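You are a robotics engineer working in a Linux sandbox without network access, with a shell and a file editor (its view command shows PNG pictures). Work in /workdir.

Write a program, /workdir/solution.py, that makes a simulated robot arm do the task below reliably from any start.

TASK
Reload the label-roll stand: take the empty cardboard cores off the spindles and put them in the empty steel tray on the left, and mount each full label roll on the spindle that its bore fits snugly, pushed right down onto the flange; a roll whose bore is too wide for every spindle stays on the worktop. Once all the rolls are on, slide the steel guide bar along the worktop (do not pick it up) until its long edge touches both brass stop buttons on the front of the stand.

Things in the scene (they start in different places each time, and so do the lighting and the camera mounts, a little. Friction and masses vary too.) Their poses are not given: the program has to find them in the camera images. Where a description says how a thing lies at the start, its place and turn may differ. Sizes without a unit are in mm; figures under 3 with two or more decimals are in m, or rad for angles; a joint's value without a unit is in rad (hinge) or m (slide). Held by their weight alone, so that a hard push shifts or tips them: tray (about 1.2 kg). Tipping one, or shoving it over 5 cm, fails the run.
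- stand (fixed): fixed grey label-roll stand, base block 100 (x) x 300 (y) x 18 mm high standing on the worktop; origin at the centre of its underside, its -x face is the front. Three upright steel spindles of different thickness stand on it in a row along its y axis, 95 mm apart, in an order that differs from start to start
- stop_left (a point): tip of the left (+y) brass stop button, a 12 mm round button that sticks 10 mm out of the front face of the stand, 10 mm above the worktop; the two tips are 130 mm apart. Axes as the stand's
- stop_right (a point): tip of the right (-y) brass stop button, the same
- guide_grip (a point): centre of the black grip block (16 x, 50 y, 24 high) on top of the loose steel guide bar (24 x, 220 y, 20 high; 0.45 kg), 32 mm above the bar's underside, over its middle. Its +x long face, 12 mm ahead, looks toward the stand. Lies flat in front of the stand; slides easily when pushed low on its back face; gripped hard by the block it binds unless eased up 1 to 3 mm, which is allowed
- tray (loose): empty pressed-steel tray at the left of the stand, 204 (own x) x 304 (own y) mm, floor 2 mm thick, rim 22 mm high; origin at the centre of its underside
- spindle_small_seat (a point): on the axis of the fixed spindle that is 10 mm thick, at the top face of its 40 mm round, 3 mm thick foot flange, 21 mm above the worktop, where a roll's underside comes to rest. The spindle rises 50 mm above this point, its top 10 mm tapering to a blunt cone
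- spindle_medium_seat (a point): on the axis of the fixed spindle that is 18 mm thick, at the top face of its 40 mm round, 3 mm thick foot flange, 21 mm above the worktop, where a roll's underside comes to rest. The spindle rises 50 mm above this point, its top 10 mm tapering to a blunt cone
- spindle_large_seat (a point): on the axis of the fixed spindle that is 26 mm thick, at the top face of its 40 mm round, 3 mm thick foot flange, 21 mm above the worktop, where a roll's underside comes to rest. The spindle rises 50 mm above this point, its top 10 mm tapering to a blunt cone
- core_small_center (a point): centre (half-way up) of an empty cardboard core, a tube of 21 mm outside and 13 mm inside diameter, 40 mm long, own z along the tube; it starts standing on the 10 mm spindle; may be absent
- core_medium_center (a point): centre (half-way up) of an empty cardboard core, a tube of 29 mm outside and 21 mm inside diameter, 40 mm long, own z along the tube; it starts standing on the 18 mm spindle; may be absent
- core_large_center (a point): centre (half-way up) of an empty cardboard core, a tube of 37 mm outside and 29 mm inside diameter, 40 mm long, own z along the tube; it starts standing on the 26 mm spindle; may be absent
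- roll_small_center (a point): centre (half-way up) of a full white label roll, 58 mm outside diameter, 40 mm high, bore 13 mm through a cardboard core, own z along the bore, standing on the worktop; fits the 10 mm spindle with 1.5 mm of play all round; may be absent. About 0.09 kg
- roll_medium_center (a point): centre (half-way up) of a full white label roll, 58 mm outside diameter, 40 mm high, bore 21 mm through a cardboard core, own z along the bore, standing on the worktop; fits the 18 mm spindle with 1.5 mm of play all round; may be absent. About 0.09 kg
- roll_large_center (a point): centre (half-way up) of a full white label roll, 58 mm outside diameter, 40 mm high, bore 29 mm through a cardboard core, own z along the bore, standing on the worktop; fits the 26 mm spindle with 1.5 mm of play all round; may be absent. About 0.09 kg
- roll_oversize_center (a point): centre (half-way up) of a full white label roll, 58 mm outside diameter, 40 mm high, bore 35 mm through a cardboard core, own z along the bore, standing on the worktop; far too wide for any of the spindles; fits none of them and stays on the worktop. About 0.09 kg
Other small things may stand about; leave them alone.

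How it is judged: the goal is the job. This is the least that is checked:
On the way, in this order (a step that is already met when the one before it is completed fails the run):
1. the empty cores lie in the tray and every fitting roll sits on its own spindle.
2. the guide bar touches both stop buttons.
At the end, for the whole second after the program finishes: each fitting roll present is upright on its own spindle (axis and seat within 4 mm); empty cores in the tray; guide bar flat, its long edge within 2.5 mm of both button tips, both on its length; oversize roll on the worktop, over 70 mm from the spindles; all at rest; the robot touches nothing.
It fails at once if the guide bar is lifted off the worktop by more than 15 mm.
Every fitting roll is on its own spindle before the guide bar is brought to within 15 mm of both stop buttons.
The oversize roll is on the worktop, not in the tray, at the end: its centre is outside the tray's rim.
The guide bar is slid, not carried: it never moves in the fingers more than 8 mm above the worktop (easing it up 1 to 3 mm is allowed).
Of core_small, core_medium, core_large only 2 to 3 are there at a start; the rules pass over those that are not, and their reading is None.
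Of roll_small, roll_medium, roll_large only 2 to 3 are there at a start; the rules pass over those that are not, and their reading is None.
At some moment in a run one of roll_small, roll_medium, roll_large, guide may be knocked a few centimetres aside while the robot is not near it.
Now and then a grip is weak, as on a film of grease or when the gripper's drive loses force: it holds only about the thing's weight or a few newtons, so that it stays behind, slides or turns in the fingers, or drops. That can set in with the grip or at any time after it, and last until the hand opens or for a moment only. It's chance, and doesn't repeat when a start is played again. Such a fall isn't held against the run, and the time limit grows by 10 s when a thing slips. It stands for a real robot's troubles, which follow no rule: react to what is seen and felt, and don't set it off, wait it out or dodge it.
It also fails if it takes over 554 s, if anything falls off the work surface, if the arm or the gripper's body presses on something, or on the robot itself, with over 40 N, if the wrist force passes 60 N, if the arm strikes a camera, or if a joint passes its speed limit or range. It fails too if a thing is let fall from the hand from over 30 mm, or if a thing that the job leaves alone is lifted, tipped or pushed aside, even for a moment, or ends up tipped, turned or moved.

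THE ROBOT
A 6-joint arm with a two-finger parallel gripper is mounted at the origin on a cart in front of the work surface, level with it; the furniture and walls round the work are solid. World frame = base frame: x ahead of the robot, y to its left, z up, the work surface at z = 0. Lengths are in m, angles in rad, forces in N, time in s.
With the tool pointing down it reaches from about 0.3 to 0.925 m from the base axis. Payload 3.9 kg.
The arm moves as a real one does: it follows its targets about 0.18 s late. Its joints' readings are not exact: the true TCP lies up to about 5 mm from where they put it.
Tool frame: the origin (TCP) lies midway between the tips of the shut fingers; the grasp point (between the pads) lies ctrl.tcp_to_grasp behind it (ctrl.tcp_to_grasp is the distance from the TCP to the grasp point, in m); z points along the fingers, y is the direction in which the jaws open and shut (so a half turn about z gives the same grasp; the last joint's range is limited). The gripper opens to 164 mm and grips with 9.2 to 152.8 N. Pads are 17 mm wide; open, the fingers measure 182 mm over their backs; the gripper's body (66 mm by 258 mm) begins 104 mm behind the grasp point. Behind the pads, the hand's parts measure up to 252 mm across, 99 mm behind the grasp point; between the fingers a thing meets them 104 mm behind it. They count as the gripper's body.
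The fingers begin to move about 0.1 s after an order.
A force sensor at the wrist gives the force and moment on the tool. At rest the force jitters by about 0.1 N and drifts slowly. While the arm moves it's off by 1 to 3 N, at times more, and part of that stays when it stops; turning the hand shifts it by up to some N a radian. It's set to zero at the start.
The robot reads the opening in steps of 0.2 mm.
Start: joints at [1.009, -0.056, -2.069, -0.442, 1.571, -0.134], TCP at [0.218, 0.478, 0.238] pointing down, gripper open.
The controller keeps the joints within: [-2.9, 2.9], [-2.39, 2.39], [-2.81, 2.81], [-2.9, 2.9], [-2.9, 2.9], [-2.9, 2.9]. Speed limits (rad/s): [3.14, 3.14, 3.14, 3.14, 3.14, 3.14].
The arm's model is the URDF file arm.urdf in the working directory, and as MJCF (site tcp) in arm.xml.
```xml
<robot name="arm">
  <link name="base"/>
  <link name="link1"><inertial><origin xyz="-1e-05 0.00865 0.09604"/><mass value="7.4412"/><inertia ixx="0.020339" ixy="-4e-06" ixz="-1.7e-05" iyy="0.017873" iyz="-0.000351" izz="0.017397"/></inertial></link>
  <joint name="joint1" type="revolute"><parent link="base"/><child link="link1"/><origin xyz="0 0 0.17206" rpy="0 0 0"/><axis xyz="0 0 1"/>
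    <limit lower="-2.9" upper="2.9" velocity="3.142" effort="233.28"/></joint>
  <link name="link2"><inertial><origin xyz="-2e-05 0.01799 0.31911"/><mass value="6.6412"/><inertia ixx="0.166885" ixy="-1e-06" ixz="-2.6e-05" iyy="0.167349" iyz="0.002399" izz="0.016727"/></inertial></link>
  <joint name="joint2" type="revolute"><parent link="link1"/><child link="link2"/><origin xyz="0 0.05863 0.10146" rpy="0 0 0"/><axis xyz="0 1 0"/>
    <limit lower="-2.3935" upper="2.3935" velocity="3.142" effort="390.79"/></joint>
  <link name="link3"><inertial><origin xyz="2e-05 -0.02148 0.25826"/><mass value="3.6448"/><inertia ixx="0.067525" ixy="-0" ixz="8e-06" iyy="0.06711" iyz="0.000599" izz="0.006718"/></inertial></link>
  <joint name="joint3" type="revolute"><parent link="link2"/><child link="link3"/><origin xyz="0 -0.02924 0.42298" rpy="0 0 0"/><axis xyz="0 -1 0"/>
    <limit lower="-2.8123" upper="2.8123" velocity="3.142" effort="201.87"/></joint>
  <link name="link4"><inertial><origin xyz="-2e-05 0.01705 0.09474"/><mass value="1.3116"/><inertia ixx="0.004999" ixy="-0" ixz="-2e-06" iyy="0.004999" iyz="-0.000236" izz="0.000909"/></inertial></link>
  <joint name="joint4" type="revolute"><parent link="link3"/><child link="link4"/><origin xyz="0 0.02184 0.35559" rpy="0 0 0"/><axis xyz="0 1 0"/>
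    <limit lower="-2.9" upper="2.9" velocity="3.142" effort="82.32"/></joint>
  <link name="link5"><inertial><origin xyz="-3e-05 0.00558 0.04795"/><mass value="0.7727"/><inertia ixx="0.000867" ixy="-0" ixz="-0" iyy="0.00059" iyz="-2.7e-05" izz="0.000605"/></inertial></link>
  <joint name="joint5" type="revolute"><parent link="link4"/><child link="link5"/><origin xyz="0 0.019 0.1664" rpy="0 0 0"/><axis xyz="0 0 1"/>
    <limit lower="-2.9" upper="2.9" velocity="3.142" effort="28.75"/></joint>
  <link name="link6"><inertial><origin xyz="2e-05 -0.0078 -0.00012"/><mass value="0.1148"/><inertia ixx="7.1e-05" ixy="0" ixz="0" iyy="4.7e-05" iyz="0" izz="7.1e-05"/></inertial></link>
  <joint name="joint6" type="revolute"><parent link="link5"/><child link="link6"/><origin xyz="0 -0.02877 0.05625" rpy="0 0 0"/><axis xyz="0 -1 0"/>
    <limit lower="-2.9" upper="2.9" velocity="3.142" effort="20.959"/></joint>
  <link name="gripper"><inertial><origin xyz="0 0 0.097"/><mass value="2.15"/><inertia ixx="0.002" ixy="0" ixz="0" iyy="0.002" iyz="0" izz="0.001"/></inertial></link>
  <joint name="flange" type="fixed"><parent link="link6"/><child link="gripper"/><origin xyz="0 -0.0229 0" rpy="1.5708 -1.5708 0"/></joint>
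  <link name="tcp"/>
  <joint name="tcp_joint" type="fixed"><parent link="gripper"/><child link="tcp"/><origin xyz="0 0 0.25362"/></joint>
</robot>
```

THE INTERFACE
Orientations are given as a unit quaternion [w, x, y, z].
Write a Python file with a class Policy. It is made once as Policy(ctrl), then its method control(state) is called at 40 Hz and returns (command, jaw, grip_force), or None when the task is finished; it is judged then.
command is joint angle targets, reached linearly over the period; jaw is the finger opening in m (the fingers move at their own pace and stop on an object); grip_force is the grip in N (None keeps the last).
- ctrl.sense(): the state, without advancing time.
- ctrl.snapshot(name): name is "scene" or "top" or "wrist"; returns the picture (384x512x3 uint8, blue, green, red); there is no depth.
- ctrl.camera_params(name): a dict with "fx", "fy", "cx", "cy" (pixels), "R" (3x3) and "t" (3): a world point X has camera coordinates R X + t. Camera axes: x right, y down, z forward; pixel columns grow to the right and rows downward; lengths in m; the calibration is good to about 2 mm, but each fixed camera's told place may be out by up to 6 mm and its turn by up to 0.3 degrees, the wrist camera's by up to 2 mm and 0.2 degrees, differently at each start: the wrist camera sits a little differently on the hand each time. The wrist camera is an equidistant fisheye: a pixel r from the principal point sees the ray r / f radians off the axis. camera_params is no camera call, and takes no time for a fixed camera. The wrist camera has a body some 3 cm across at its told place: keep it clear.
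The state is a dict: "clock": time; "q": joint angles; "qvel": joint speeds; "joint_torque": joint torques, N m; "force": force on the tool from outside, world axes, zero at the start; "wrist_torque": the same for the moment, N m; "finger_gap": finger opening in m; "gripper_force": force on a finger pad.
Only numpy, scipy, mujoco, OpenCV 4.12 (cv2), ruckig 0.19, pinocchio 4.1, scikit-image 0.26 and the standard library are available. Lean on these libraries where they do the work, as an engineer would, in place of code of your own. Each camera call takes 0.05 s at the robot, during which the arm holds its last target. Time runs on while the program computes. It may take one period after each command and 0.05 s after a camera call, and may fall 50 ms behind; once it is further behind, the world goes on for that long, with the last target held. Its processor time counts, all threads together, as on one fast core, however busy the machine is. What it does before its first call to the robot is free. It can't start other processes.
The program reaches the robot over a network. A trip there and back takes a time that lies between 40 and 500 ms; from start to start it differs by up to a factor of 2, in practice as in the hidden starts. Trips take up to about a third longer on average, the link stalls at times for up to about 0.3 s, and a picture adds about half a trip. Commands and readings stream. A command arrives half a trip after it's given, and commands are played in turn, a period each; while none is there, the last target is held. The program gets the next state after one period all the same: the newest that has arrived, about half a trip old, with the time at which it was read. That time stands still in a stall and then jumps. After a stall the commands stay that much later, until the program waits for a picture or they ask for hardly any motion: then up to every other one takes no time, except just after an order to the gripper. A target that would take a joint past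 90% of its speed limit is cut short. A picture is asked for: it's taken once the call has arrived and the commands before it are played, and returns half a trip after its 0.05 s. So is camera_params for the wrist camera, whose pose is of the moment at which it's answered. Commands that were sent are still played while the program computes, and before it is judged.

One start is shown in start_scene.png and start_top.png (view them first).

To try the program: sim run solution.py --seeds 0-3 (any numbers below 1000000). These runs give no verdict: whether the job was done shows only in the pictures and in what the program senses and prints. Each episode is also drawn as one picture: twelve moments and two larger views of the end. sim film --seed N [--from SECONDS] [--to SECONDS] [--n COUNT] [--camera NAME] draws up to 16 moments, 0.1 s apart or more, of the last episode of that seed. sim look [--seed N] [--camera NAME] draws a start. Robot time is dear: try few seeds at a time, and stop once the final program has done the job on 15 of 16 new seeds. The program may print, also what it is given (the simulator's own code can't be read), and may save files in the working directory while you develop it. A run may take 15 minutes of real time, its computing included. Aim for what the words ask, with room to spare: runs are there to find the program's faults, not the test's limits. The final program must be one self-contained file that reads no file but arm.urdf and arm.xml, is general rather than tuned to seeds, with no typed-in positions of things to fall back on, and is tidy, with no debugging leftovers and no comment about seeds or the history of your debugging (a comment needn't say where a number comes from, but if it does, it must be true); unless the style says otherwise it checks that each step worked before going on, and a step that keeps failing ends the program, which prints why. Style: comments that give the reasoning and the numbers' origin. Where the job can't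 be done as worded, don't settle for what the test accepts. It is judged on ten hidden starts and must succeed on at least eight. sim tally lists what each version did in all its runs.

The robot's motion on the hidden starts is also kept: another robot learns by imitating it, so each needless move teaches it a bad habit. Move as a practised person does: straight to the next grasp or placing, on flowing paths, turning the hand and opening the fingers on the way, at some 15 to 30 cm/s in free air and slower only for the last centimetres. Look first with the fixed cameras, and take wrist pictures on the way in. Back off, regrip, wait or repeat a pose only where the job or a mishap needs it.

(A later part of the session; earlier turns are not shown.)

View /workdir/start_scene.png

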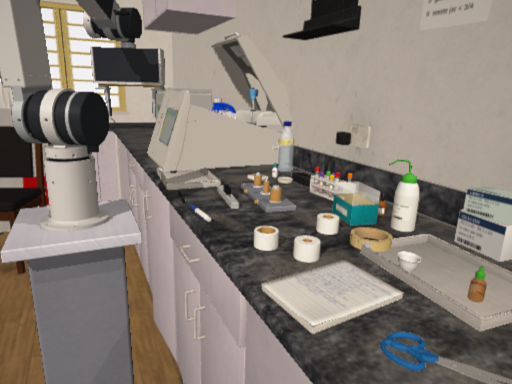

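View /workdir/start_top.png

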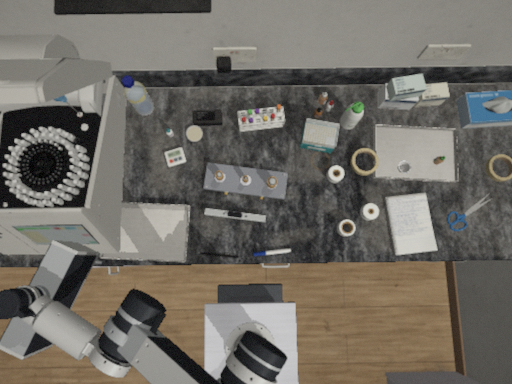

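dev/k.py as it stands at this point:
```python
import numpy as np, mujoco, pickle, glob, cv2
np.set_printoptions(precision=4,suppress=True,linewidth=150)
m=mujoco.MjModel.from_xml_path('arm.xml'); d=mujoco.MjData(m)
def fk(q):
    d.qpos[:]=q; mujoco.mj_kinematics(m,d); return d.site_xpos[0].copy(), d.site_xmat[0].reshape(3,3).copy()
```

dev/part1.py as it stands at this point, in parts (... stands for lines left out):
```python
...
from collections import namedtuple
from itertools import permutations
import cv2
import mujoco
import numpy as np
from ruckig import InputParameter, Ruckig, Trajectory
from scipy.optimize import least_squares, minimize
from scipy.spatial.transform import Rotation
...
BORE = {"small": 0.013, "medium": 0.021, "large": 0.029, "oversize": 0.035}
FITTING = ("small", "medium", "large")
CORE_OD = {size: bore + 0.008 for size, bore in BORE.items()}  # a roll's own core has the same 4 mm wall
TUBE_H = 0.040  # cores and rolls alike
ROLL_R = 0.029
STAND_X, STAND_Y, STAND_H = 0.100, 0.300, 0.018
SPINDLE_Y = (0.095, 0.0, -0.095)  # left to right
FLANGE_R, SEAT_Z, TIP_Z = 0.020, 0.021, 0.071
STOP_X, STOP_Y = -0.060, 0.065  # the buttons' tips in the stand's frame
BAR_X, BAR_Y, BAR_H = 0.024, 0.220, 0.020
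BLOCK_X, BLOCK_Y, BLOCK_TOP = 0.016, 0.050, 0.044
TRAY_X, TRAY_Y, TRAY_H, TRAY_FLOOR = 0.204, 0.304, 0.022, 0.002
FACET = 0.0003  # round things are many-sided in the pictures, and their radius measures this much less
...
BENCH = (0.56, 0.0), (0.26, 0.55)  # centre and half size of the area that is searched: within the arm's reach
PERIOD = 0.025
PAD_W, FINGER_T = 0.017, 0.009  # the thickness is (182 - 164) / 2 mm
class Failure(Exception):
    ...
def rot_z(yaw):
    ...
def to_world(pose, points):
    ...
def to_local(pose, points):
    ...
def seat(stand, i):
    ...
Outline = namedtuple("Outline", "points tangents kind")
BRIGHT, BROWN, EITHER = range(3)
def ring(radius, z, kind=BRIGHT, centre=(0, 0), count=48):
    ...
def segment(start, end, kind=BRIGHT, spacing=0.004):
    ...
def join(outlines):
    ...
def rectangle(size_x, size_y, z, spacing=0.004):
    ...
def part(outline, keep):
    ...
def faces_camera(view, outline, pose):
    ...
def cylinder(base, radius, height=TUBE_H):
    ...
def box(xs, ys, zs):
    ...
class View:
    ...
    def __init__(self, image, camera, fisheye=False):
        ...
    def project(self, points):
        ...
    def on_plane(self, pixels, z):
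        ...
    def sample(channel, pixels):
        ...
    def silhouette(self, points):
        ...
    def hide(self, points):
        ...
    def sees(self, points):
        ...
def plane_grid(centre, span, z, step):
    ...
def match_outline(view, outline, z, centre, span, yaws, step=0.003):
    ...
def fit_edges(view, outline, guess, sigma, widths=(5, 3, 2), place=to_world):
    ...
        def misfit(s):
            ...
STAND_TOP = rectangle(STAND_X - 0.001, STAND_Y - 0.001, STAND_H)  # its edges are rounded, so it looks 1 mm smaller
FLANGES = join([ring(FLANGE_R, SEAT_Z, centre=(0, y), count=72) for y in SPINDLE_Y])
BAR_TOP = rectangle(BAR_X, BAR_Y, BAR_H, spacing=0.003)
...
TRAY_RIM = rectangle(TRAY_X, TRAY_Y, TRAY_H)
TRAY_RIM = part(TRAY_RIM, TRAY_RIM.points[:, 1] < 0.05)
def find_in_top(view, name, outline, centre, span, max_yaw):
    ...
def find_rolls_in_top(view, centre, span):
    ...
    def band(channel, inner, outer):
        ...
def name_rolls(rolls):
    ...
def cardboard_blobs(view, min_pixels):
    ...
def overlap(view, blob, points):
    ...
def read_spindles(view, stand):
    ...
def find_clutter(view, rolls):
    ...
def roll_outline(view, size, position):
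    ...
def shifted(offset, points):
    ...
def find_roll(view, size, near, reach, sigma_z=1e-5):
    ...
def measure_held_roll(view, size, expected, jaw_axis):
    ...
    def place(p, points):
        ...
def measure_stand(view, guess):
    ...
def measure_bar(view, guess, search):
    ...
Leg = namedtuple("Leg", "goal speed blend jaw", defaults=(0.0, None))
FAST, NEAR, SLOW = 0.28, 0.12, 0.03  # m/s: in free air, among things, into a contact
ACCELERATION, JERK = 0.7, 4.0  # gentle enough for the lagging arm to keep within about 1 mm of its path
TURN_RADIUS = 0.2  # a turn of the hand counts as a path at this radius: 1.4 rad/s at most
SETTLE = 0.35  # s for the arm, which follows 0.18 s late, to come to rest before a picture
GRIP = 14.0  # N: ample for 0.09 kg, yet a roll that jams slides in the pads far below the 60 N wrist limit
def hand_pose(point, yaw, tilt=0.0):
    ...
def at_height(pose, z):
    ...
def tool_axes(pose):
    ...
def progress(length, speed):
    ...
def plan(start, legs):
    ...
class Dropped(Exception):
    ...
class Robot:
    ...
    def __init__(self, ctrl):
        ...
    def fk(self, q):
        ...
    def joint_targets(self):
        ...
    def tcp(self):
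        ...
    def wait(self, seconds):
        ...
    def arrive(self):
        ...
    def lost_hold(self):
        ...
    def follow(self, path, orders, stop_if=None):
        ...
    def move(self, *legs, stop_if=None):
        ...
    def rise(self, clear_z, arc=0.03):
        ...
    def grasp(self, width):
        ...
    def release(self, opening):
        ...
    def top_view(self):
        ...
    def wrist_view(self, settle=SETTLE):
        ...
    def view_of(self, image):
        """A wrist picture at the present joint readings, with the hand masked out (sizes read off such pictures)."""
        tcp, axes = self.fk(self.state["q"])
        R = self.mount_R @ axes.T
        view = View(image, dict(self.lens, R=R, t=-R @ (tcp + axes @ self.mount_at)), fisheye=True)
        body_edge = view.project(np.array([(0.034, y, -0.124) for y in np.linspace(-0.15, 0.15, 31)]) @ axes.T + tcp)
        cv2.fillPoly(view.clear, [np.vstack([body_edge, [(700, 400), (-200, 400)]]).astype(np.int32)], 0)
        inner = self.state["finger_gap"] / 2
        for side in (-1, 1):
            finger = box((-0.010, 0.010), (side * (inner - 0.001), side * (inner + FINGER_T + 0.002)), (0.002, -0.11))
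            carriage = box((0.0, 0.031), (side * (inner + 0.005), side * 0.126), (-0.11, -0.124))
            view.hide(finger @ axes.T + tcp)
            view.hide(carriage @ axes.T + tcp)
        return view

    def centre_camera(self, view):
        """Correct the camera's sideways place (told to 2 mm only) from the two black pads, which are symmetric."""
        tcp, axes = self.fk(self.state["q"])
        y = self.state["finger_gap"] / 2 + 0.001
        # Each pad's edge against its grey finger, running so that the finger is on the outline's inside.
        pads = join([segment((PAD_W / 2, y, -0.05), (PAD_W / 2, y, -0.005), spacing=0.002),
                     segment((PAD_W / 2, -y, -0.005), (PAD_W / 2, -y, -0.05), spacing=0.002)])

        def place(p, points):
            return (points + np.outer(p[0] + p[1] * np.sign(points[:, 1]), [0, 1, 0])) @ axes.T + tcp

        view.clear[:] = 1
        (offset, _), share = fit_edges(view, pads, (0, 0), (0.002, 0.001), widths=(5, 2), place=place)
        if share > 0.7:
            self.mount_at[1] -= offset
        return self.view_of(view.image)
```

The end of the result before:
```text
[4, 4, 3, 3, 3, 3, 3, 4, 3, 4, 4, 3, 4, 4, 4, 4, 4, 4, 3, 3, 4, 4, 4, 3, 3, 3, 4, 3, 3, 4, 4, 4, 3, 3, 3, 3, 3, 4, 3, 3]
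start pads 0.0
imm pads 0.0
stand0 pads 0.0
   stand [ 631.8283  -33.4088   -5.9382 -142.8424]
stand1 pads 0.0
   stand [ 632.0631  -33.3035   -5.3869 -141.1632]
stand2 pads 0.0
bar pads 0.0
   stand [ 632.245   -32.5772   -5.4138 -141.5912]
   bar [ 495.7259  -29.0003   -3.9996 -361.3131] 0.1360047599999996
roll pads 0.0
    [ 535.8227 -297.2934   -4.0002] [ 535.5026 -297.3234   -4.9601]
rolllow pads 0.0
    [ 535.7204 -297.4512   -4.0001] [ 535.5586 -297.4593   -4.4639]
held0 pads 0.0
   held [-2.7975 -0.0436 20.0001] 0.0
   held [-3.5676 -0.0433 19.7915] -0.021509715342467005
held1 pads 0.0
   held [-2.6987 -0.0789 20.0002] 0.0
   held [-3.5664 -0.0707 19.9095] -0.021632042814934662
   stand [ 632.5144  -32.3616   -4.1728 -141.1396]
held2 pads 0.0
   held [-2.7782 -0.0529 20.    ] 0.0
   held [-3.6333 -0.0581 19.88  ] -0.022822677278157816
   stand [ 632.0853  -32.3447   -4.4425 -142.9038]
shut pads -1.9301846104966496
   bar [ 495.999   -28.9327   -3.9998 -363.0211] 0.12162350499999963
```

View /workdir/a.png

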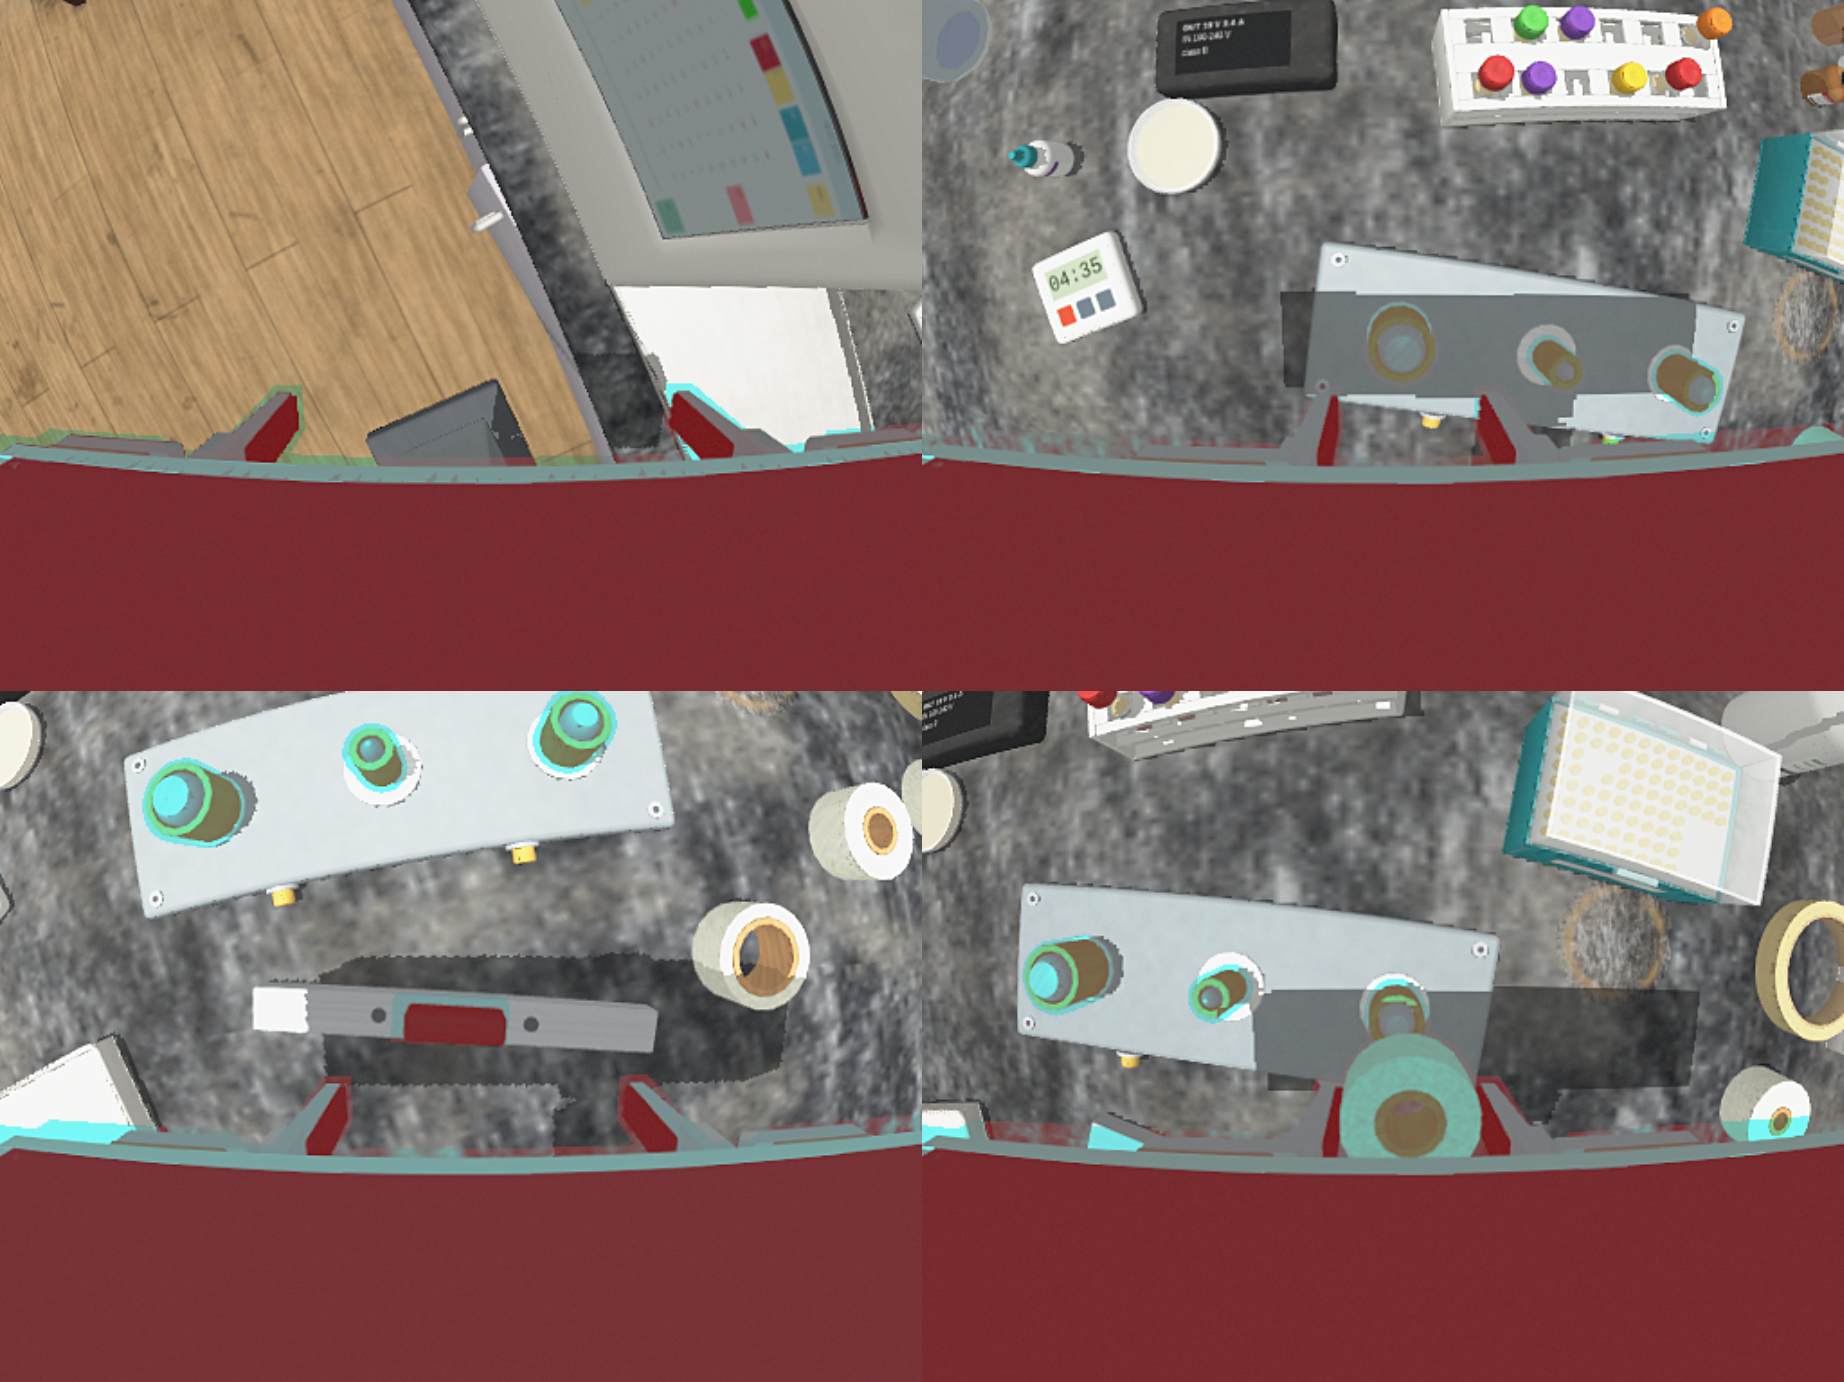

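```bash
cd /workdir; python3 - <<'E'
s=open('dev/part1.py').read()
s=s.replace("""segment((PAD_W / 2, y, -0.05), (PAD_W / 2, y, -0.005), spacing=0.002),
                     segment((PAD_W / 2, -y, -0.005), (PAD_W / 2, -y, -0.05), spacing=0.002)""","""segment((PAD_W / 2, y, -0.005), (PAD_W / 2, y, -0.05), spacing=0.002),
                     segment((PAD_W / 2, -y, -0.05), (PAD_W / 2, -y, -0.005), spacing=0.002)""").replace("(0.034, y, -0.124)","(0.033, y, -0.124)")
open('dev/part1.py','w').write(s)
E
python3 dev/t3.py | grep pads
cat > dev/part2.py <<'E'


# ============================================================================ the job
ATTEMPTS = 4  # of any one step, before the program gives up
CLEAR_Z = TIP_Z + 0.014  # nothing that the job moves among is higher than the spindles
CORE_GRIP_Z = 0.020  # fingertips above a held core's underside
ROLL_GRIP_Z = 0.014  # the same for a roll: the pads then hold it just above its centre of mass, so it hangs upright
PLAY = 0.016  # how much wider than a thing the fingers open to take it; twice the worst error seen, each side
PUSH_Z = 0.010  # fingertips when pushing: half-way up the bar, level with the buttons
PUSH_GAP = 0.070  # two fingers this far apart steer the bar, and both push between the buttons
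PUSH_REACH = PAD_W / 2 + BAR_X / 2  # from the TCP to the middle of the bar that the fingers touch


class Policy:
    def __init__(self, ctrl):
        self.robot = Robot(ctrl)
        self.steps = self.job()
        self.stand = self.tray = self.bar = self.clutter = None
        self.sizes = []  # of the spindles, left to right
        self.cores = []  # spindles that still carry a core
        self.rolls = {}  # size -> position, of the rolls on the worktop
        self.mounted = set()  # sizes of the rolls that are on their spindles

    def control(self, state):
        self.robot.state = state
        try:
            next(self.steps)
        except StopIteration:
            return None
        except Failure as failure:
            print(f"Stopped: {failure}.")
            return None
        return self.robot.joint_targets(), self.robot.jaw, GRIP

    def note(self, text):
        print(f"{self.robot.state['clock']:5.1f} s  {text}")

    def job(self):
        self.survey()
        yield from self.inspect_stand()
        for slot, i in enumerate(list(self.cores)):
            yield from self.remove_core(i, slot)
        for size in self.sizes:  # far spindle first, so that no roll is carried over another
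            if size in self.rolls:
                yield from self.mount_roll(size)
        yield from self.set_guide()
        self.note("done")

    # ------------------------------------------------------------------------ looking
    @property
    def table_z(self):
        """The worktop's height as the joint readings have it: a few mm off zero."""
        return self.stand[2]

    def survey(self):
        view = self.robot.top_view()
        self.stand = find_in_top(view, "stand", STAND_TOP, BENCH[0], (0.22, 0.25), 0.32)
        self.tray = find_in_top(view, "tray", TRAY_RIM, to_world(self.stand, [-0.12, 0.36, 0])[:2], (0.2, 0.2), 0.28)
        self.bar = find_in_top(view, "guide bar", BAR_TOP, to_world(self.stand, [-0.17, 0, 0])[:2], (0.09, 0.11), 0.64)
        self.rolls = name_rolls(find_rolls_in_top(view, *BENCH))
        self.clutter = find_clutter(view, self.rolls.values())

    def hide_spindles(self, view):
        """Mask what stands on the flanges, so that its edges are not taken for the stand's."""
        for i, size in enumerate(self.sizes):
            radius = ROLL_R if size in self.mounted else CORE_OD[size] / 2 if i in self.cores else BORE[size] / 2 - 0.002
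            view.hide(cylinder(seat(self.stand, i), radius + 0.002, TUBE_H + 0.005))

    def inspect_stand(self):
        """On the way to the first core: measure the stand, and bring all else into line with it."""
        robot, rough = self.robot, self.stand
        look = hand_pose(to_world(rough, [-0.025, 0.05, 0.13]), rough[3])
        yield from robot.move(Leg(look, FAST, jaw=CORE_OD["large"] + PLAY))
        view = robot.centre_camera((yield from robot.wrist_view()))
        # The top camera (6 mm, 0.3 degrees) and the arm (5 mm) can disagree by about 2 cm.
        guess, _ = match_outline(view, STAND_TOP, 0.0, rough[:2], (0.025, 0.025), rough[3] + np.arange(-2, 3) * 0.015, 0.002)
        self.stand = measure_stand(view, guess)
        self.sizes, self.cores = read_spindles(view, self.stand)
        if len(self.cores) < 2:
            raise Failure("fewer than two cores are seen on the stand, so the spindles' sizes are not known")
        self.hide_spindles(view)
        self.stand = measure_stand(view, self.stand)
        offset = self.stand[:3] - rough[:3]
        for position in (self.tray, self.bar, *self.rolls.values()):
            position[:3] += offset
        self.clutter += offset[:2]
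        self.note(f"spindles {self.sizes}, cores on {[self.sizes[i] for i in self.cores]}, rolls {list(self.rolls)}")

    # ------------------------------------------------------------------------ cores
    def remove_core(self, i, slot):
        robot, size = self.robot, self.sizes[i]
        width = CORE_OD[size]
        grip = hand_pose(seat(self.stand, i) + [0, 0, CORE_GRIP_Z], self.stand[3])
        clear_z = self.table_z + CLEAR_Z
        yield from robot.move(robot.rise(clear_z),
                              Leg(at_height(grip, clear_z + 0.025), FAST, 0.025, jaw=width + PLAY),
                              Leg(grip, NEAR))
        yield from robot.grasp(width)
        self.cores.remove(i)
        yield from self.put_in_tray(width, CORE_GRIP_Z, slot)
        self.note(f"{size} core is in the tray")

    def put_in_tray(self, width, grip_z, slot):
        """Set the held core down in a row along the tray's right end, far slot first."""
        robot = self.robot
        # The analyser may stand over the tray's left part. Turned by 60 degrees, the 258 mm hand reaches
        # only 93 mm that way. The core is let go 2 mm above the floor.
        spot = to_world(self.tray, [0.056 * (1 - slot), 0.050 - TRAY_Y / 2, TRAY_FLOOR + 0.002 + grip_z])
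        down = hand_pose(spot, self.tray[3] - np.pi / 3)
        clear_z = self.table_z + CLEAR_Z + grip_z
        yield from robot.move(robot.rise(clear_z, 0.025),
                              Leg(at_height(down, clear_z + 0.015), FAST, 0.06),
                              Leg(at_height(down, down[2] + 0.008), FAST, 0.005),
                              Leg(down, SLOW * 1.5))
        yield from robot.release(width + 0.012)

    # ------------------------------------------------------------------------ rolls
    def grasp_yaw(self, size):
        """The turn nearest to the stand's at which both fingers come down clear of the roll's neighbours."""
        roll = self.rolls[size]
        taken = np.vstack([self.clutter, to_world(self.stand, STAND_TOP.points)[:, :2], to_world(self.bar, BAR_TOP.points)[:, :2]]
                          + [ring(ROLL_R, 0).points[:, :2] + p[:2] for other, p in self.rolls.items() if other != size])
        back = ROLL_R + PLAY / 2 + FINGER_T
        corners = box((-PAD_W / 2, 0, PAD_W / 2), (-back, back), (0,))

        def cost(yaw):
            fingers = to_world(np.r_[roll, yaw], corners)[:, :2]
            room = np.linalg.norm(fingers[:, None] - taken, axis=-1).min()
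            return abs(yaw - self.stand[3]) + 300 * max(0.010 - room, 0)

        # The hand stays roughly across the line of reach, lest its ends swing into the tall things at the back.
        return min(np.arctan2(roll[1], roll[0]) + np.arange(-0.9, 0.71, 0.05), key=cost)

    def pick_roll(self, size):
        robot = self.robot
        clear_z, opening = self.table_z + CLEAR_Z, 2 * ROLL_R + PLAY
        yaw = self.grasp_yaw(size)
        look = hand_pose(to_world(np.r_[self.rolls[size], yaw], [-0.015, 0, CLEAR_Z + 0.01]), yaw)
        yield from robot.move(robot.rise(clear_z, 0.02), Leg(look, FAST, jaw=opening))
        view = yield from robot.wrist_view()
        for other, last in self.rolls.items():  # any of them may have been knocked
            found = find_roll(view, other, np.r_[last[:2], self.table_z], 0.10)
            if found is not None:
                self.rolls[other] = found
            elif other == size:
                raise Failure("roll not found")
        grip = hand_pose(self.rolls[size] + [0, 0, ROLL_GRIP_Z], self.grasp_yaw(size))
        yield from robot.move(Leg(at_height(grip, self.table_z + TUBE_H + 0.04), FAST, 0.02), Leg(grip, NEAR))
        yield from robot.grasp(2 * ROLL_R)

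    def mount_roll(self, size):
        robot, i = self.robot, self.sizes.index(size)
        yield from self.pick_roll(size)
        # Stop just short of the spindle, where one picture shows both its flange and the held roll.
        look = hand_pose(to_world(self.stand, [-0.042, SPINDLE_Y[i], CLEAR_Z + ROLL_GRIP_Z]), self.stand[3])
        yield from robot.move(robot.rise(self.table_z + BLOCK_TOP + 0.012 + ROLL_GRIP_Z), Leg(look, FAST))
        view = yield from robot.wrist_view()
        tcp, axes = robot.fk(robot.state["q"])
        roll, turn = measure_held_roll(view, size, tcp - [0, 0, ROLL_GRIP_Z], axes[:, 1])
        view.hide(cylinder(roll, ROLL_R + 0.001))
        self.hide_spindles(view)
        self.stand = measure_stand(view, self.stand)
        flange, share = fit_edges(view, ring(FLANGE_R - FACET, 0, count=72), seat(self.stand, i), (0.0005, 0.0005, 1e-5), (2, 2), shifted)
        print("DBG held", 1e3 * (roll - tcp), turn, "stand", 1e3 * self.stand, "flange", 1e3 * (flange - seat(self.stand, i)), share)
        seated = hand_pose(flange + tcp - roll, look[3])
        yield from robot.move(Leg(at_height(seated, look[2]), NEAR, 0.004),
                              Leg(at_height(seated, seated[2] + 0.036), 0.05, 0.004),
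                              Leg(at_height(seated, seated[2] + 0.006), NEAR * 0.7, 0.004),
                              Leg(at_height(seated, seated[2] - 0.003), SLOW))
        yield from robot.arrive()
        yield from robot.release(2 * ROLL_R + 0.012)
        del self.rolls[size]
        self.mounted.add(size)
        self.note(f"{size} roll is on its spindle")

    # ------------------------------------------------------------------------ guide bar
    def stop_gaps(self):
        """Distance from the bar's front face to each button's tip."""
        tips = to_world(self.stand, [[STOP_X, STOP_Y, 0], [STOP_X, -STOP_Y, 0]])
        return to_local(self.bar, tips)[:, 0] - BAR_X / 2

    def look_at_bar(self, search):
        view = yield from self.robot.wrist_view()
        self.hide_spindles(view)
        self.stand = measure_stand(view, self.stand)
        bar = measure_bar(view, np.r_[self.bar[:2], self.table_z, self.bar[3]], search)
        if bar is None:
            raise Failure("bar not found")
        self.bar = bar

    def behind(self, bar, distance=0.0):
        return hand_pose(to_world(bar, [-PUSH_REACH - distance, 0, PUSH_Z]), bar[3])

    def set_guide(self):
        robot = self.robot
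        clear_z = self.table_z + CLEAR_Z
        look = hand_pose(to_world(self.bar, [-0.005, 0, 0.125]), self.stand[3])
        yield from robot.move(robot.rise(clear_z), Leg(look, FAST, jaw=PUSH_GAP))
        yield from self.look_at_bar(True)
        print("DBG bar", 1e3 * to_local(self.stand, self.bar[:3]), self.bar[3] - self.stand[3], 1e3 * self.stand)
        start = self.behind(self.bar, 0.008)
        x, y, _ = to_local(self.stand, self.bar[:3])
        end_x = STOP_X - BAR_X / 2 - 0.008
        turn = self.bar[3] - self.stand[3]
        natural = y + (end_x - x) * np.tan(turn / 2)
        end_y = natural - np.clip(natural, -0.2 * (end_x - x), 0.2 * (end_x - x))
        goal = np.r_[to_world(self.stand, [end_x, end_y, 0]), self.stand[3]]
        yield from robot.move(Leg(at_height(start, self.table_z + 0.085), FAST, 0.025), Leg(start, NEAR, 0.004),
                              Leg(self.behind(self.bar), 0.04, 0.002), Leg(self.behind(goal), 0.06))
        self.bar = goal
        yield from self.look_at_bar(False)
        gaps = self.stop_gaps()
        print("DBG gaps", 1e3 * gaps, 1e3 * to_local(goal, self.bar[:3]), 1e3 * self.stand, robot.state["force"])
        ahead = np.r_[rot_z(self.stand[3])[:, 0], 0, 0]
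        base = robot.state["force"].copy()
        touch = robot.pose + ahead * gaps.mean()
        touch[3] -= (gaps[0] - gaps[1]) / (2 * STOP_Y)
        yield from robot.move(Leg(touch - ahead * 0.001, 0.02, 0.0002), Leg(touch + ahead * 0.003, 0.0008),
                              stop_if=lambda: (base - robot.state["force"]) @ ahead[:3] > 6)
        print("DBG touch", (robot.pose - touch) @ ahead * 1e3, (robot.tcp - touch[:3]) @ ahead[:3] * 1e3)
        self.bar[:3] += ahead[:3] * gaps.mean()
        away = robot.pose - ahead * 0.012
        yield from robot.move(Leg(away, NEAR, 0.006), Leg(at_height(away, clear_z), FAST))
        yield from self.look_at_bar(False)
        print("DBG final gaps", 1e3 * self.stop_gaps(), 1e3 * to_local(self.stand, self.bar[:3]))
E
cat > dev/wrap.py <<'E'


# ---- development logging
import pickle, time, os
np.set_printoptions(precision=2, suppress=True, linewidth=150)
_P = Policy
class _Ctrl:
    def __init__(s, c, o): s.c = c; s.o = o
    def sense(s): return s.c.sense()
    def camera_params(s, n):
        p = s.c.camera_params(n); s.o.cams[n] = p; return p
    def snapshot(s, n):
        im = s.c.snapshot(n); s.o.pics.append((n, im, dict(s.c.sense()), len(s.o.log))); return im
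class Policy(_P):
    def __init__(s, ctrl):
        s.log = []; s.pics = []; s.cams = {}; s.st0 = ctrl.sense()
        super().__init__(_Ctrl(ctrl, s))
        s.file = 'data/run_%d.pkl' % int(abs(s.cams['top']['cx']) * 1e6); print('LOG', s.file)
    def save(s): pickle.dump((s.log, s.pics, s.cams, s.st0), open(s.file, 'wb'))
    def control(s, st):
        try: r = super().control(st)
        except BaseException: s.save(); raise
        s.log.append((dict(st), s.robot.pose.copy(), s.robot.jaw))
        if r is None or np.linalg.norm(st['force']) > 35 and len(s.log) % 10 == 0: s.save()
        return r
E
cat dev/part1.py dev/part2.py > solution.py; cat solution.py dev/wrap.py > dev/run.py; sim run dev/run.py --seeds 0-1
```

```text
start pads 0.23186950367055753
imm pads 0.19469132343915424
stand0 pads 0.19277874933678815
stand1 pads 0.19391993861199613
stand2 pads 0.1907289612735827
bar pads 0.21784644911521966
roll pads 0.2267875394132042
rolllow pads 0.2233841182882595
held0 pads 0.1909307855023322
held1 pads 0.18624411282224496
held2 pads 0.19765021375627023
shut pads 0.14927961763997605
seed 0: stopped at 45.03 s: the program stopped with an error, or used up its computing time (45.03 s, 0.37 s of it while the program computed)
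  peaks (forces smoothed over 0.04 s; joint_speed as a share of its limit): {'wrist_N': 26.21, 'joint_speed': 0.45}
  printed:
    Traceback (most recent call last):
      File "/workdir/dev/run.py", line 836, in control
        try: r = super().control(st)
                 ~~~~~~~~~~~~~~~^^^^
      File "/workdir/dev/run.py", line 617, in control
        next(self.steps)
        ~~~~^^^^^^^^^^^^
      File "/workdir/dev/run.py", line 635, in job
        yield from self.mount_roll(size)
      File "/workdir/dev/run.py", line 746, in mount_roll
        yield from robot.move(robot.rise(self.table_z + BLOCK_TOP + 0.012 + ROLL_GRIP_Z), Leg(look, FAST))
      File "/workdir/dev/run.py", line 533, in move
        return (yield from self.follow(*plan(self.pose, legs), stop_if))
                ^^^^^^^^^^^^^^^^^^^^^^^^^^^^^^^^^^^^^^^^^^^^^^^^^^^^^^^
      File "/workdir/dev/run.py", line 529, in follow
        raise Dropped
    program.Dropped
    LOG data/run_249044698.pkl
      5.2 s  spindles ['large', 'small', 'medium'], cores on ['large', 'small', 'medium'], rolls ['large', 'oversize', 'medium', 'small']
      9.7 s  large core is in the tray
     16.0 s  small core is in the tray
     22.9 s  medium core is in the tray
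    DBG held [ -0.41  -0.23 -14.  ] 0.0 stand [ 631.95  -33.68   -5.4  -140.71] flange [0.05 0.41 0.  ] 0.7755102040816326
     38.4 s  large roll is on its spindle
seed 1: ran (78.68 s, 0.53 s of it while the program computed)
  peaks (forces smoothed over 0.04 s; joint_speed as a share of its limit): {'wrist_N': 29.95, 'joint_speed': 0.54}
  printed:
    LOG data/run_249044698.pkl
      5.3 s  spindles ['medium', 'large', 'small'], cores on ['medium', 'large', 'small'], rolls ['medium', 'small', 'oversize', 'large']
      9.8 s  medium core is in the tray
     15.7 s  large core is in the tray
     22.4 s  small core is in the tray
    DBG held [ -0.76  -0.34 -14.  ] 0.0 stand [630.51  -7.58  -6.1  139.46] flange [-0.02  0.36  0.  ] 0.8059701492537313
     37.3 s  medium roll is on its spindle
    DBG held [ -0.07  -0.17 -14.  ] 0.0 stand [630.34  -6.82  -6.57 138.19] flange [-0.15 -0.13  0.  ] 0.7916666666666666
     52.1 s  large roll is on its spindle
    DBG held [ -0.12  -0.2  -14.  ] 0.0 stand [630.65  -6.22  -7.3  136.74] flange [-0.16 -0.28  0.  ] 1.0
     66.1 s  small roll is on its spindle
    DBG bar [-138.94   15.99    0.  ] 0.1522498804118624 [630.31  -6.35  -7.62 137.63]
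    DBG gaps [9.78 9.49] [-1.25 -0.34  1.36] [630.72  -6.4   -6.26 136.87] [-5.28 -0.78 -0.38]
    DBG touch -0.22331370849898158 -1.362718836252551
    DBG final gaps [0.71 0.48] [-72.62  11.25   0.  ]
     77.0 s  done
seed 0 drawn, picture: /workdir/pics/film_5_0.png
seed 1 drawn, picture: /workdir/pics/film_5_1.png
2 run
```

View /workdir/pics/film_5_1.png

View /workdir/pics/film_5_0.png

```bash
cd /workdir; cat > dev/lg.py <<'E'
import sys; sys.path.insert(0,'dev')
from k import *
np.set_printoptions(precision=1)
log,pics,cams,st0=pickle.load(open(sys.argv[1],'rb')); a,b,n=float(sys.argv[2]),float(sys.argv[3]),int(sys.argv[4])
for i,(st,x,j) in enumerate(log):
    if a<=st['clock']<=b and i%n==0: print('%.2f'%st['clock'],1e3*x[:3],1e3*fk(st['q'])[0],st['force'],'%.0f %.1f %.1f'%(j*1e3,st['finger_gap']*1e3,st['gripper_force']))
E
python3 dev/lg.py data/run_249044698.pkl 33 37.8 5;  python3 dev/lg.py data/run_249044698.pkl 69 77 5
```

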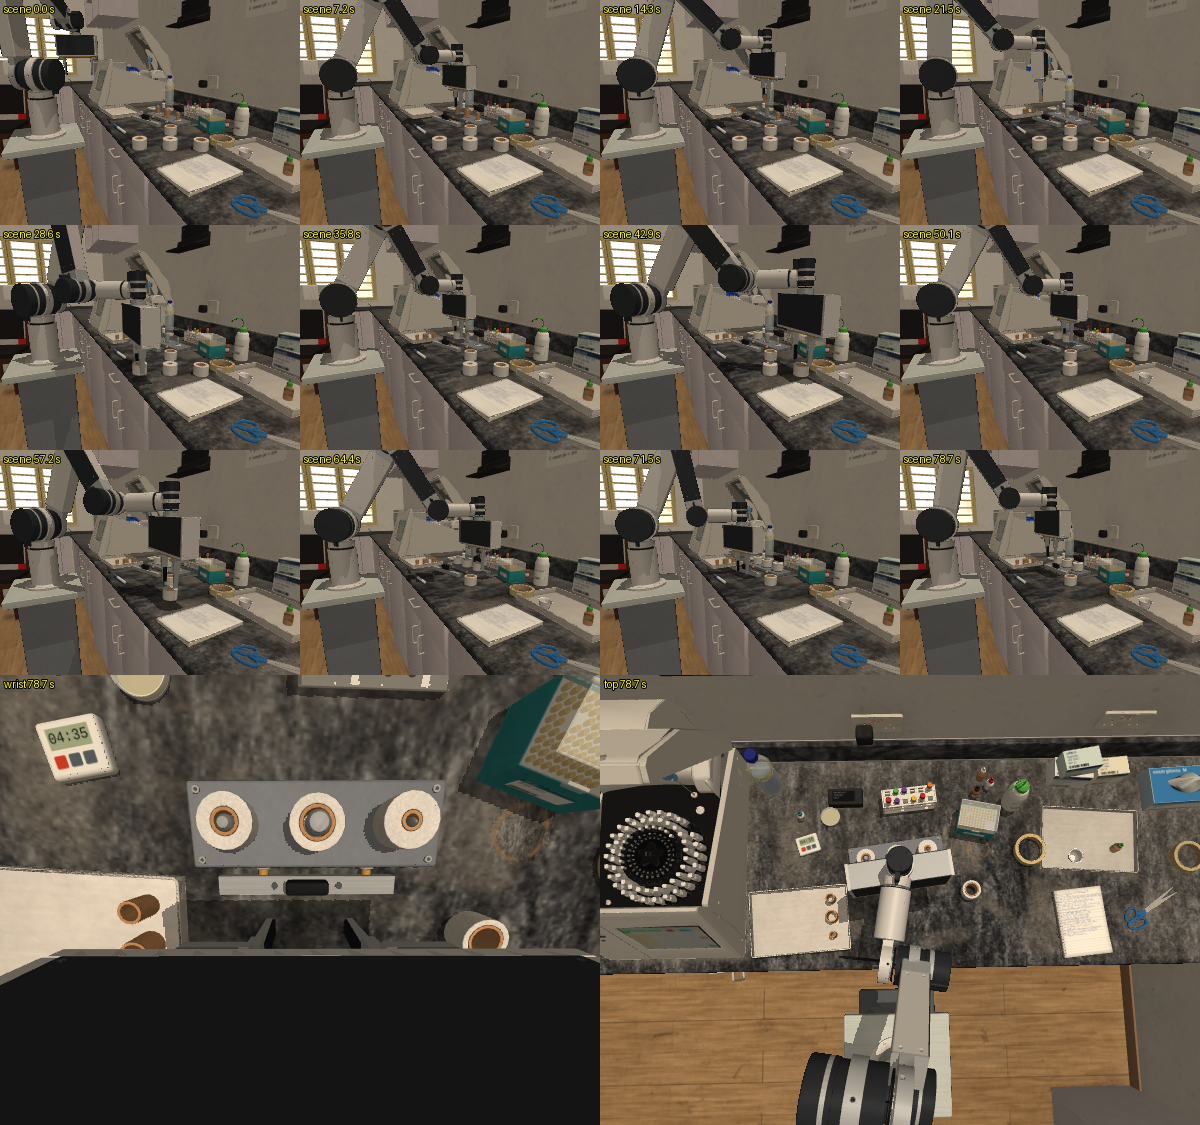

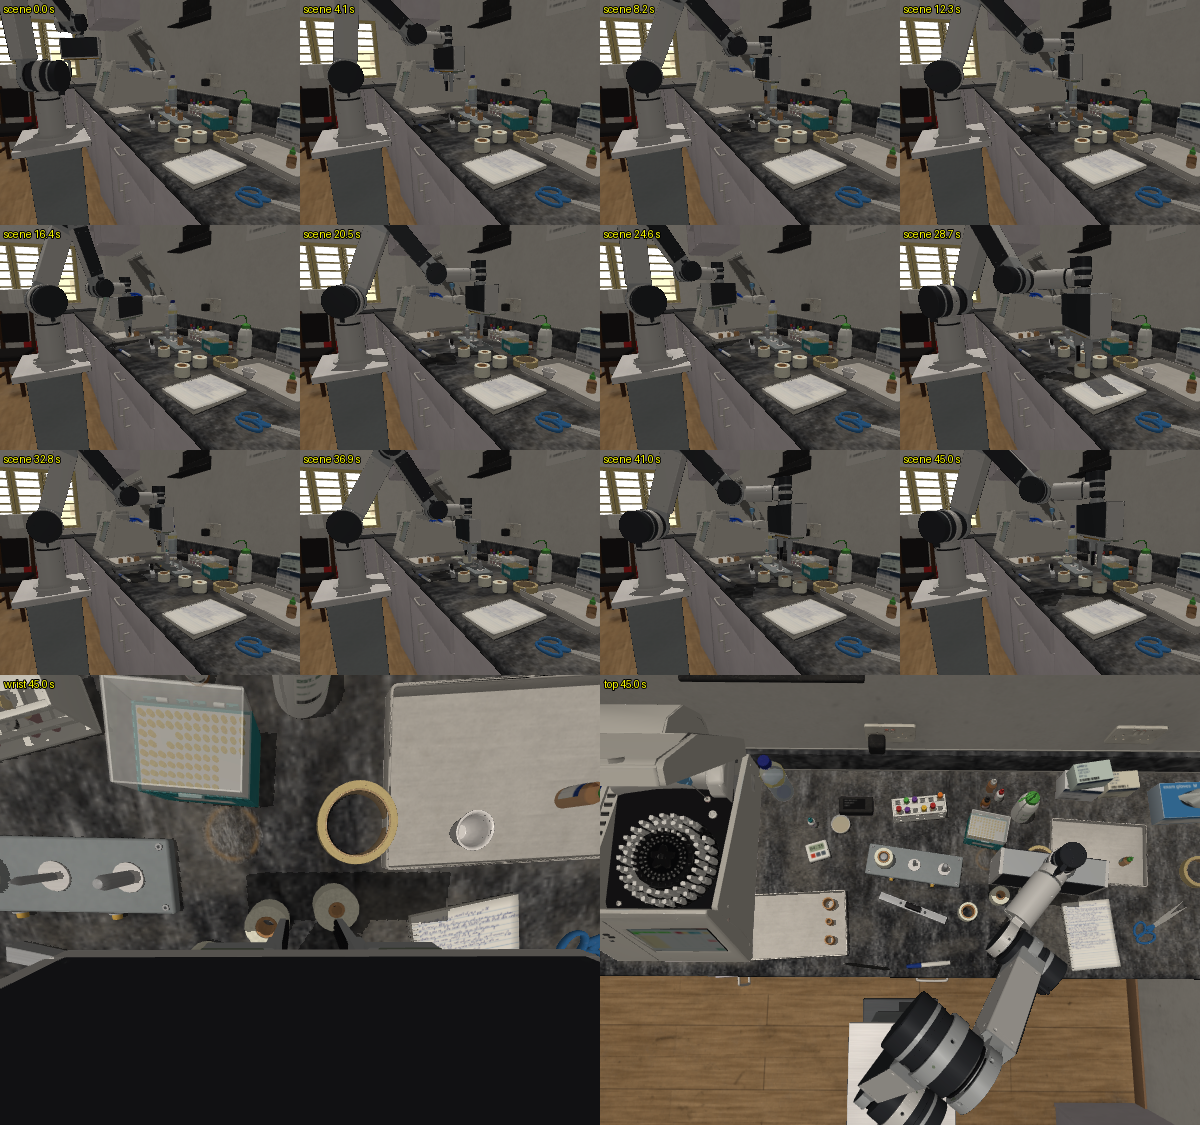

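```text
33.04 [618.   87.2  70.1] [593.   83.2  92.1] [-5.4 -0.1 -0.4] 46 57.2 14.0
33.17 [618.   87.2  64.1] [605.6  85.1  92.1] [-4.1  0.1 -0.3] 46 57.2 14.0
33.27 [618.   87.2  56. ] [613.1  86.3  91.5] [-3.3 -0.6  0.3] 46 57.2 14.0
33.40 [618.   87.2  45.6] [616.3  86.9  87.9] [-4.3 -0.8 -1.1] 46 57.2 14.0
33.46 [618.   87.2  36.9] [617.   87.1  85.7] [-4.4 -0.3 -0.8] 46 57.2 14.0
33.58 [618.   87.2  32.3] [618.7  87.2  80.8] [-4.8 -0.2 -0.1] 46 57.2 14.0
33.66 [618.   87.2  28.5] [618.6  87.2  77. ] [-4.2 -0.1 -0.5] 46 57.2 14.0
33.74 [618.   87.2  26. ] [618.4  87.2  72.6] [-4.6 -0.2 -0.8] 46 57.2 14.0
33.87 [618.   87.2  25.9] [618.3  87.2  66.4] [-4.4 -0.3 -0.5] 46 57.2 14.0
34.07 [618.   87.2  25.9] [618.2  87.2  53.1] [-4.1 -1.1 -0.5] 46 57.2 14.0
34.12 [618.   87.2  25.9] [618.2  87.2  49.2] [-4.7 -0.4 -0.8] 46 57.2 14.0
34.24 [618.   87.2  25.9] [617.9  87.2  40.3] [-4.6 -0.7 -0.7] 46 57.2 14.0
34.49 [618.   87.2  25.9] [618.1  87.2  30.6] [-4.4 -0.6 -0.5] 46 57.2 14.0
34.63 [618.   87.2  25.9] [618.5  87.2  27.7] [-7.  -0.5  9.5] 46 57.2 14.0
34.76 [618.   87.2  25.9] [618.8  87.2  27.5] [-18.9  -1.7  22. ] 46 57.2 14.0
34.88 [618.   87.2  25.9] [618.9  87.2  27.5] [-18.8  -1.8  22.2] 46 57.0 14.0
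35.02 [618.   87.2  25.9] [618.9  87.2  27.5] [-19.2  -1.8  22.8] 46 57.0 14.0
35.14 [618.   87.2  25.9] [618.9  87.2  27.5] [-19.1  -1.8  22.6] 46 57.0 14.0
35.29 [618.   87.2  25.9] [619.   87.2  27.5] [-19.3  -1.7  22.6] 46 57.0 14.0
35.42 [618.   87.2  25.9] [618.9  87.2  27.5] [-19.4  -1.8  22.7] 46 57.0 14.0
35.52 [618.   87.2  25.9] [619.   87.2  27.5] [-19.1  -1.8  22.7] 46 57.0 14.0
35.67 [618.   87.2  25.9] [618.9  87.2  27.5] [-19.2  -1.7  22.8] 46 57.0 14.0
35.79 [618.   87.2  25.9] [618.9  87.2  27.5] [-19.3  -1.9  22.7] 46 57.0 14.0
35.86 [618.   87.2  25.9] [618.9  87.2  27.5] [-19.3  -1.9  22.8] 46 57.0 14.0
35.98 [618.   87.2  25.9] [618.9  87.2  27.5] [-19.2  -1.7  22.6] 46 57.0 14.0
36.08 [618.   87.2  25.9] [618.9  87.2  27.5] [-19.2  -1.8  22.8] 46 57.0 14.0
36.18 [618.   87.2  25.9] [618.9  87.2  27.5] [-19.3  -1.7  22.9] 46 57.0 14.0
36.37 [618.   87.2  25.9] [618.9  87.2  27.5] [-19.4  -1.9  22.7] 46 57.0 14.0
36.49 [618.   87.2  25.9] [618.9  87.2  27.5] [-19.3  -1.7  22.7] 46 57.0 14.0
36.62 [618.   87.2  25.9] [618.9  87.2  27.5] [-19.4  -1.8  22.7] 46 57.0 14.0
36.73 [618.   87.2  25.9] [618.9  87.2  27.5] [-19.3  -1.8  22.7] 46 57.0 14.0
36.79 [618.   87.2  25.9] [618.9  87.2  27.5] [-19.3  -1.9  22.7] 46 57.0 14.0
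36.92 [618.   87.2  25.9] [618.9  87.2  27.5] [-19.4  -1.9  22.7] 46 57.0 14.0
37.12 [618.   87.2  25.9] [618.9  87.2  27.5] [-19.3  -1.8  22.7] 70 57.0 14.0
37.27 [618.   87.2  25.9] [618.9  87.2  27.5] [-19.3  -1.7  22.8] 70 57.0 14.0
37.39 [618.   87.2  28.2] [618.9  87.2  27.5] [-19.3  -1.8  22.7] 70 57.0 14.0
37.51 [618.   87.2  39.1] [618.9  87.2  27.5] [-19.3  -2.   22.7] 70 57.0 14.0
37.62 [618.   87.2  58.6] [618.9  87.2  27.5] [-19.2  -1.8  22.7] 70 57.0 14.0
37.72 [618.   87.2  79.5] [618.9  87.2  27.5] [-19.1  -1.7  22.7] 74 57.0 14.0
69.37 [486.5 -10.8 116.9] [487.1 -10.6 118. ] [-4.6 -1.   0.4] 70 70.1 0.0
69.49 [482.1 -12.1 109.5] [487.1 -10.6 118. ] [-4.6 -0.9  0.4] 70 70.1 0.0
69.62 [474.3 -14.4  96.3] [487.1 -10.6 118. ] [-4.5 -0.9  0.4] 70 70.1 0.0
69.78 [467.  -16.6  81.5] [487.1 -10.6 118. ] [-4.6 -0.9  0.5] 70 70.1 0.0
69.90 [463.5 -17.6  65.5] [487.1 -10.6 118. ] [-4.5 -0.9  0.4] 70 70.1 0.0
70.01 [463.2 -17.7  50.2] [487.1 -10.6 118. ] [-4.4 -1.   0.4] 70 70.1 0.0
70.13 [463.2 -17.7  35.2] [486.9 -10.6 117.7] [-3.7 -1.1  1.1] 70 70.1 0.0
70.24 [463.2 -17.7  20.2] [484.8 -11.  113.9] [-4.  -0.2  1.4] 70 70.1 0.0
70.37 [463.2 -17.7   7.4] [479.  -12.7 103.8] [-4.8 -0.5  1.7] 70 70.1 0.0
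70.52 [464.4 -17.4   2.6] [470.7 -15.2  87.6] [-3.3 -1.   0.8] 70 70.1 0.0
70.62 [468.8 -16.    2.4] [466.7 -16.4  75.5] [-3.9 -1.5  0.4] 70 70.1 0.0
70.70 [472.1 -15.3   2.4] [464.9 -16.9  65.2] [-4.1 -0.8 -0.2] 70 70.1 0.0
70.83 [478.5 -14.9   2.4] [463.9 -17.3  50.1] [-3.2 -0.7 -0.2] 70 70.1 0.0
71.03 [486.  -14.4   2.4] [463.6 -17.4  27. ] [-3.3 -1.   0.1] 70 70.1 0.0
71.06 [493.4 -13.9   2.4] [463.5 -17.4  23.2] [-4.1 -0.9  0.7] 70 70.1 0.0
71.14 [500.9 -13.4   2.4] [463.3 -17.3  14.6] [-3.8 -2.1 -0.4] 70 70.1 0.0
71.27 [508.4 -12.9   2.4] [463.6 -17.4   6.3] [-4.1 -1.4 -0.4] 70 70.1 0.0
71.49 [515.9 -12.4   2.4] [469.7 -16.1   3. ] [-3.5 -0.2  0.3] 70 70.1 0.0
71.59 [523.4 -11.9   2.4] [473.3 -15.6   2.7] [-5.4 -0.3  1.7] 70 70.1 0.9
71.72 [528.9 -11.6   2.4] [479.6 -15.    2.5] [-5.3 -1.   2.1] 70 70.1 0.8
71.81 [529.6 -11.5   2.4] [484.9 -14.6   2.5] [-5.8 -0.8  2.5] 70 70.1 0.8
71.96 [529.6 -11.5   2.4] [493.8 -14.    2.4] [-5.3 -0.6  2. ] 70 70.1 0.9
72.08 [529.6 -11.5   2.4] [501.2 -13.5   2.4] [-5.4 -0.9  2.3] 70 70.1 0.8
72.28 [529.6 -11.5   2.4] [512.6 -12.7   2.3] [-6.  -0.   1.2] 70 70.1 0.8
73.18 [531.1 -11.3   2.4] [529.5 -11.6   2.4] [-5.3 -0.6 -0.4] 70 70.1 0.5
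73.31 [533.6 -11.    2.4] [529.5 -11.6   2.4] [-5.4 -0.7 -0.5] 70 70.1 0.6
73.43 [536.1 -10.6   2.4] [529.5 -11.6   2.4] [-5.4 -0.7 -0.4] 70 70.1 0.6
73.52 [538.1 -10.4   2.4] [529.5 -11.6   2.4] [-5.2 -0.7 -0.4] 70 70.1 0.6
73.64 [538.2 -10.3   2.4] [529.5 -11.6   2.4] [-5.6 -0.7 -0.4] 70 70.1 0.5
73.85 [538.3 -10.3   2.4] [529.9 -11.5   2.4] [-5.4 -0.8 -0.6] 70 70.1 0.6
73.98 [538.4 -10.3   2.4] [531.6 -11.3   2.4] [-5.3 -0.6 -0.5] 70 70.1 0.5
74.11 [538.5 -10.3   2.4] [533.6 -11.    2.4] [-5.1 -0.6 -0.7] 70 70.1 0.5
74.23 [538.6 -10.3   2.4] [534.9 -10.8   2.4] [-5.6 -0.7  0.2] 70 70.1 0.6
74.37 [538.7 -10.3   2.4] [536.8 -10.5   2.4] [-5.6 -0.3 -0.8] 70 70.1 0.5
74.49 [538.8 -10.2   2.4] [537.7 -10.4   2.3] [-11.5  -2.    6.4] 70 70.1 3.6
74.58 [538.9 -10.2   2.4] [537.7 -10.4   2.3] [-14.5  -2.5   9.3] 70 69.9 5.1
74.65 [538.9 -10.2   2.4] [537.8 -10.4   2.3] [-15.9  -2.5  10.6] 70 69.9 5.8
74.78 [537.6 -10.4   2.4] [537.8 -10.4   2.3] [-17.4  -2.7  12.2] 70 69.9 6.6
74.96 [531.9 -11.2   2.4] [537.8 -10.4   2.3] [-20.   -2.8  15.4] 70 70.1 7.9
75.12 [527.4 -11.8   4.6] [537.8 -10.4   2.3] [-20.9  -3.1  16.1] 70 70.1 8.3
75.23 [527.  -11.9  15.6] [537.9 -10.4   2.3] [-22.5  -3.   18.1] 70 70.1 9.1
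75.30 [527.  -11.9  35.3] [537.9 -10.4   2.3] [-23.3  -3.   19. ] 70 70.1 9.5
75.42 [527.  -11.9  56.7] [537.9 -10.4   2.3] [-23.6  -3.1  19.5] 70 70.1 9.7
75.59 [527.  -11.9  72.1] [537.1 -10.1   2.3] [-3.8 -0.3  0.9] 70 70.1 0.0
75.74 [527.  -11.9  77.4] [532.7 -10.5   2.3] [-3.9 -0.   0.5] 70 70.1 0.0
75.87 [527.  -11.9  77.7] [529.3 -11.2   5.2] [-4.6 -0.1  0.5] 70 70.1 0.0
75.92 [527.  -11.9  77.7] [528.7 -11.4   7.1] [-3.8 -0.6 -0.1] 70 70.1 0.0
76.04 [527.  -11.9  77.7] [526.6 -11.5  15.1] [-5.7 -0.4 -1.8] 70 70.1 0.0
```

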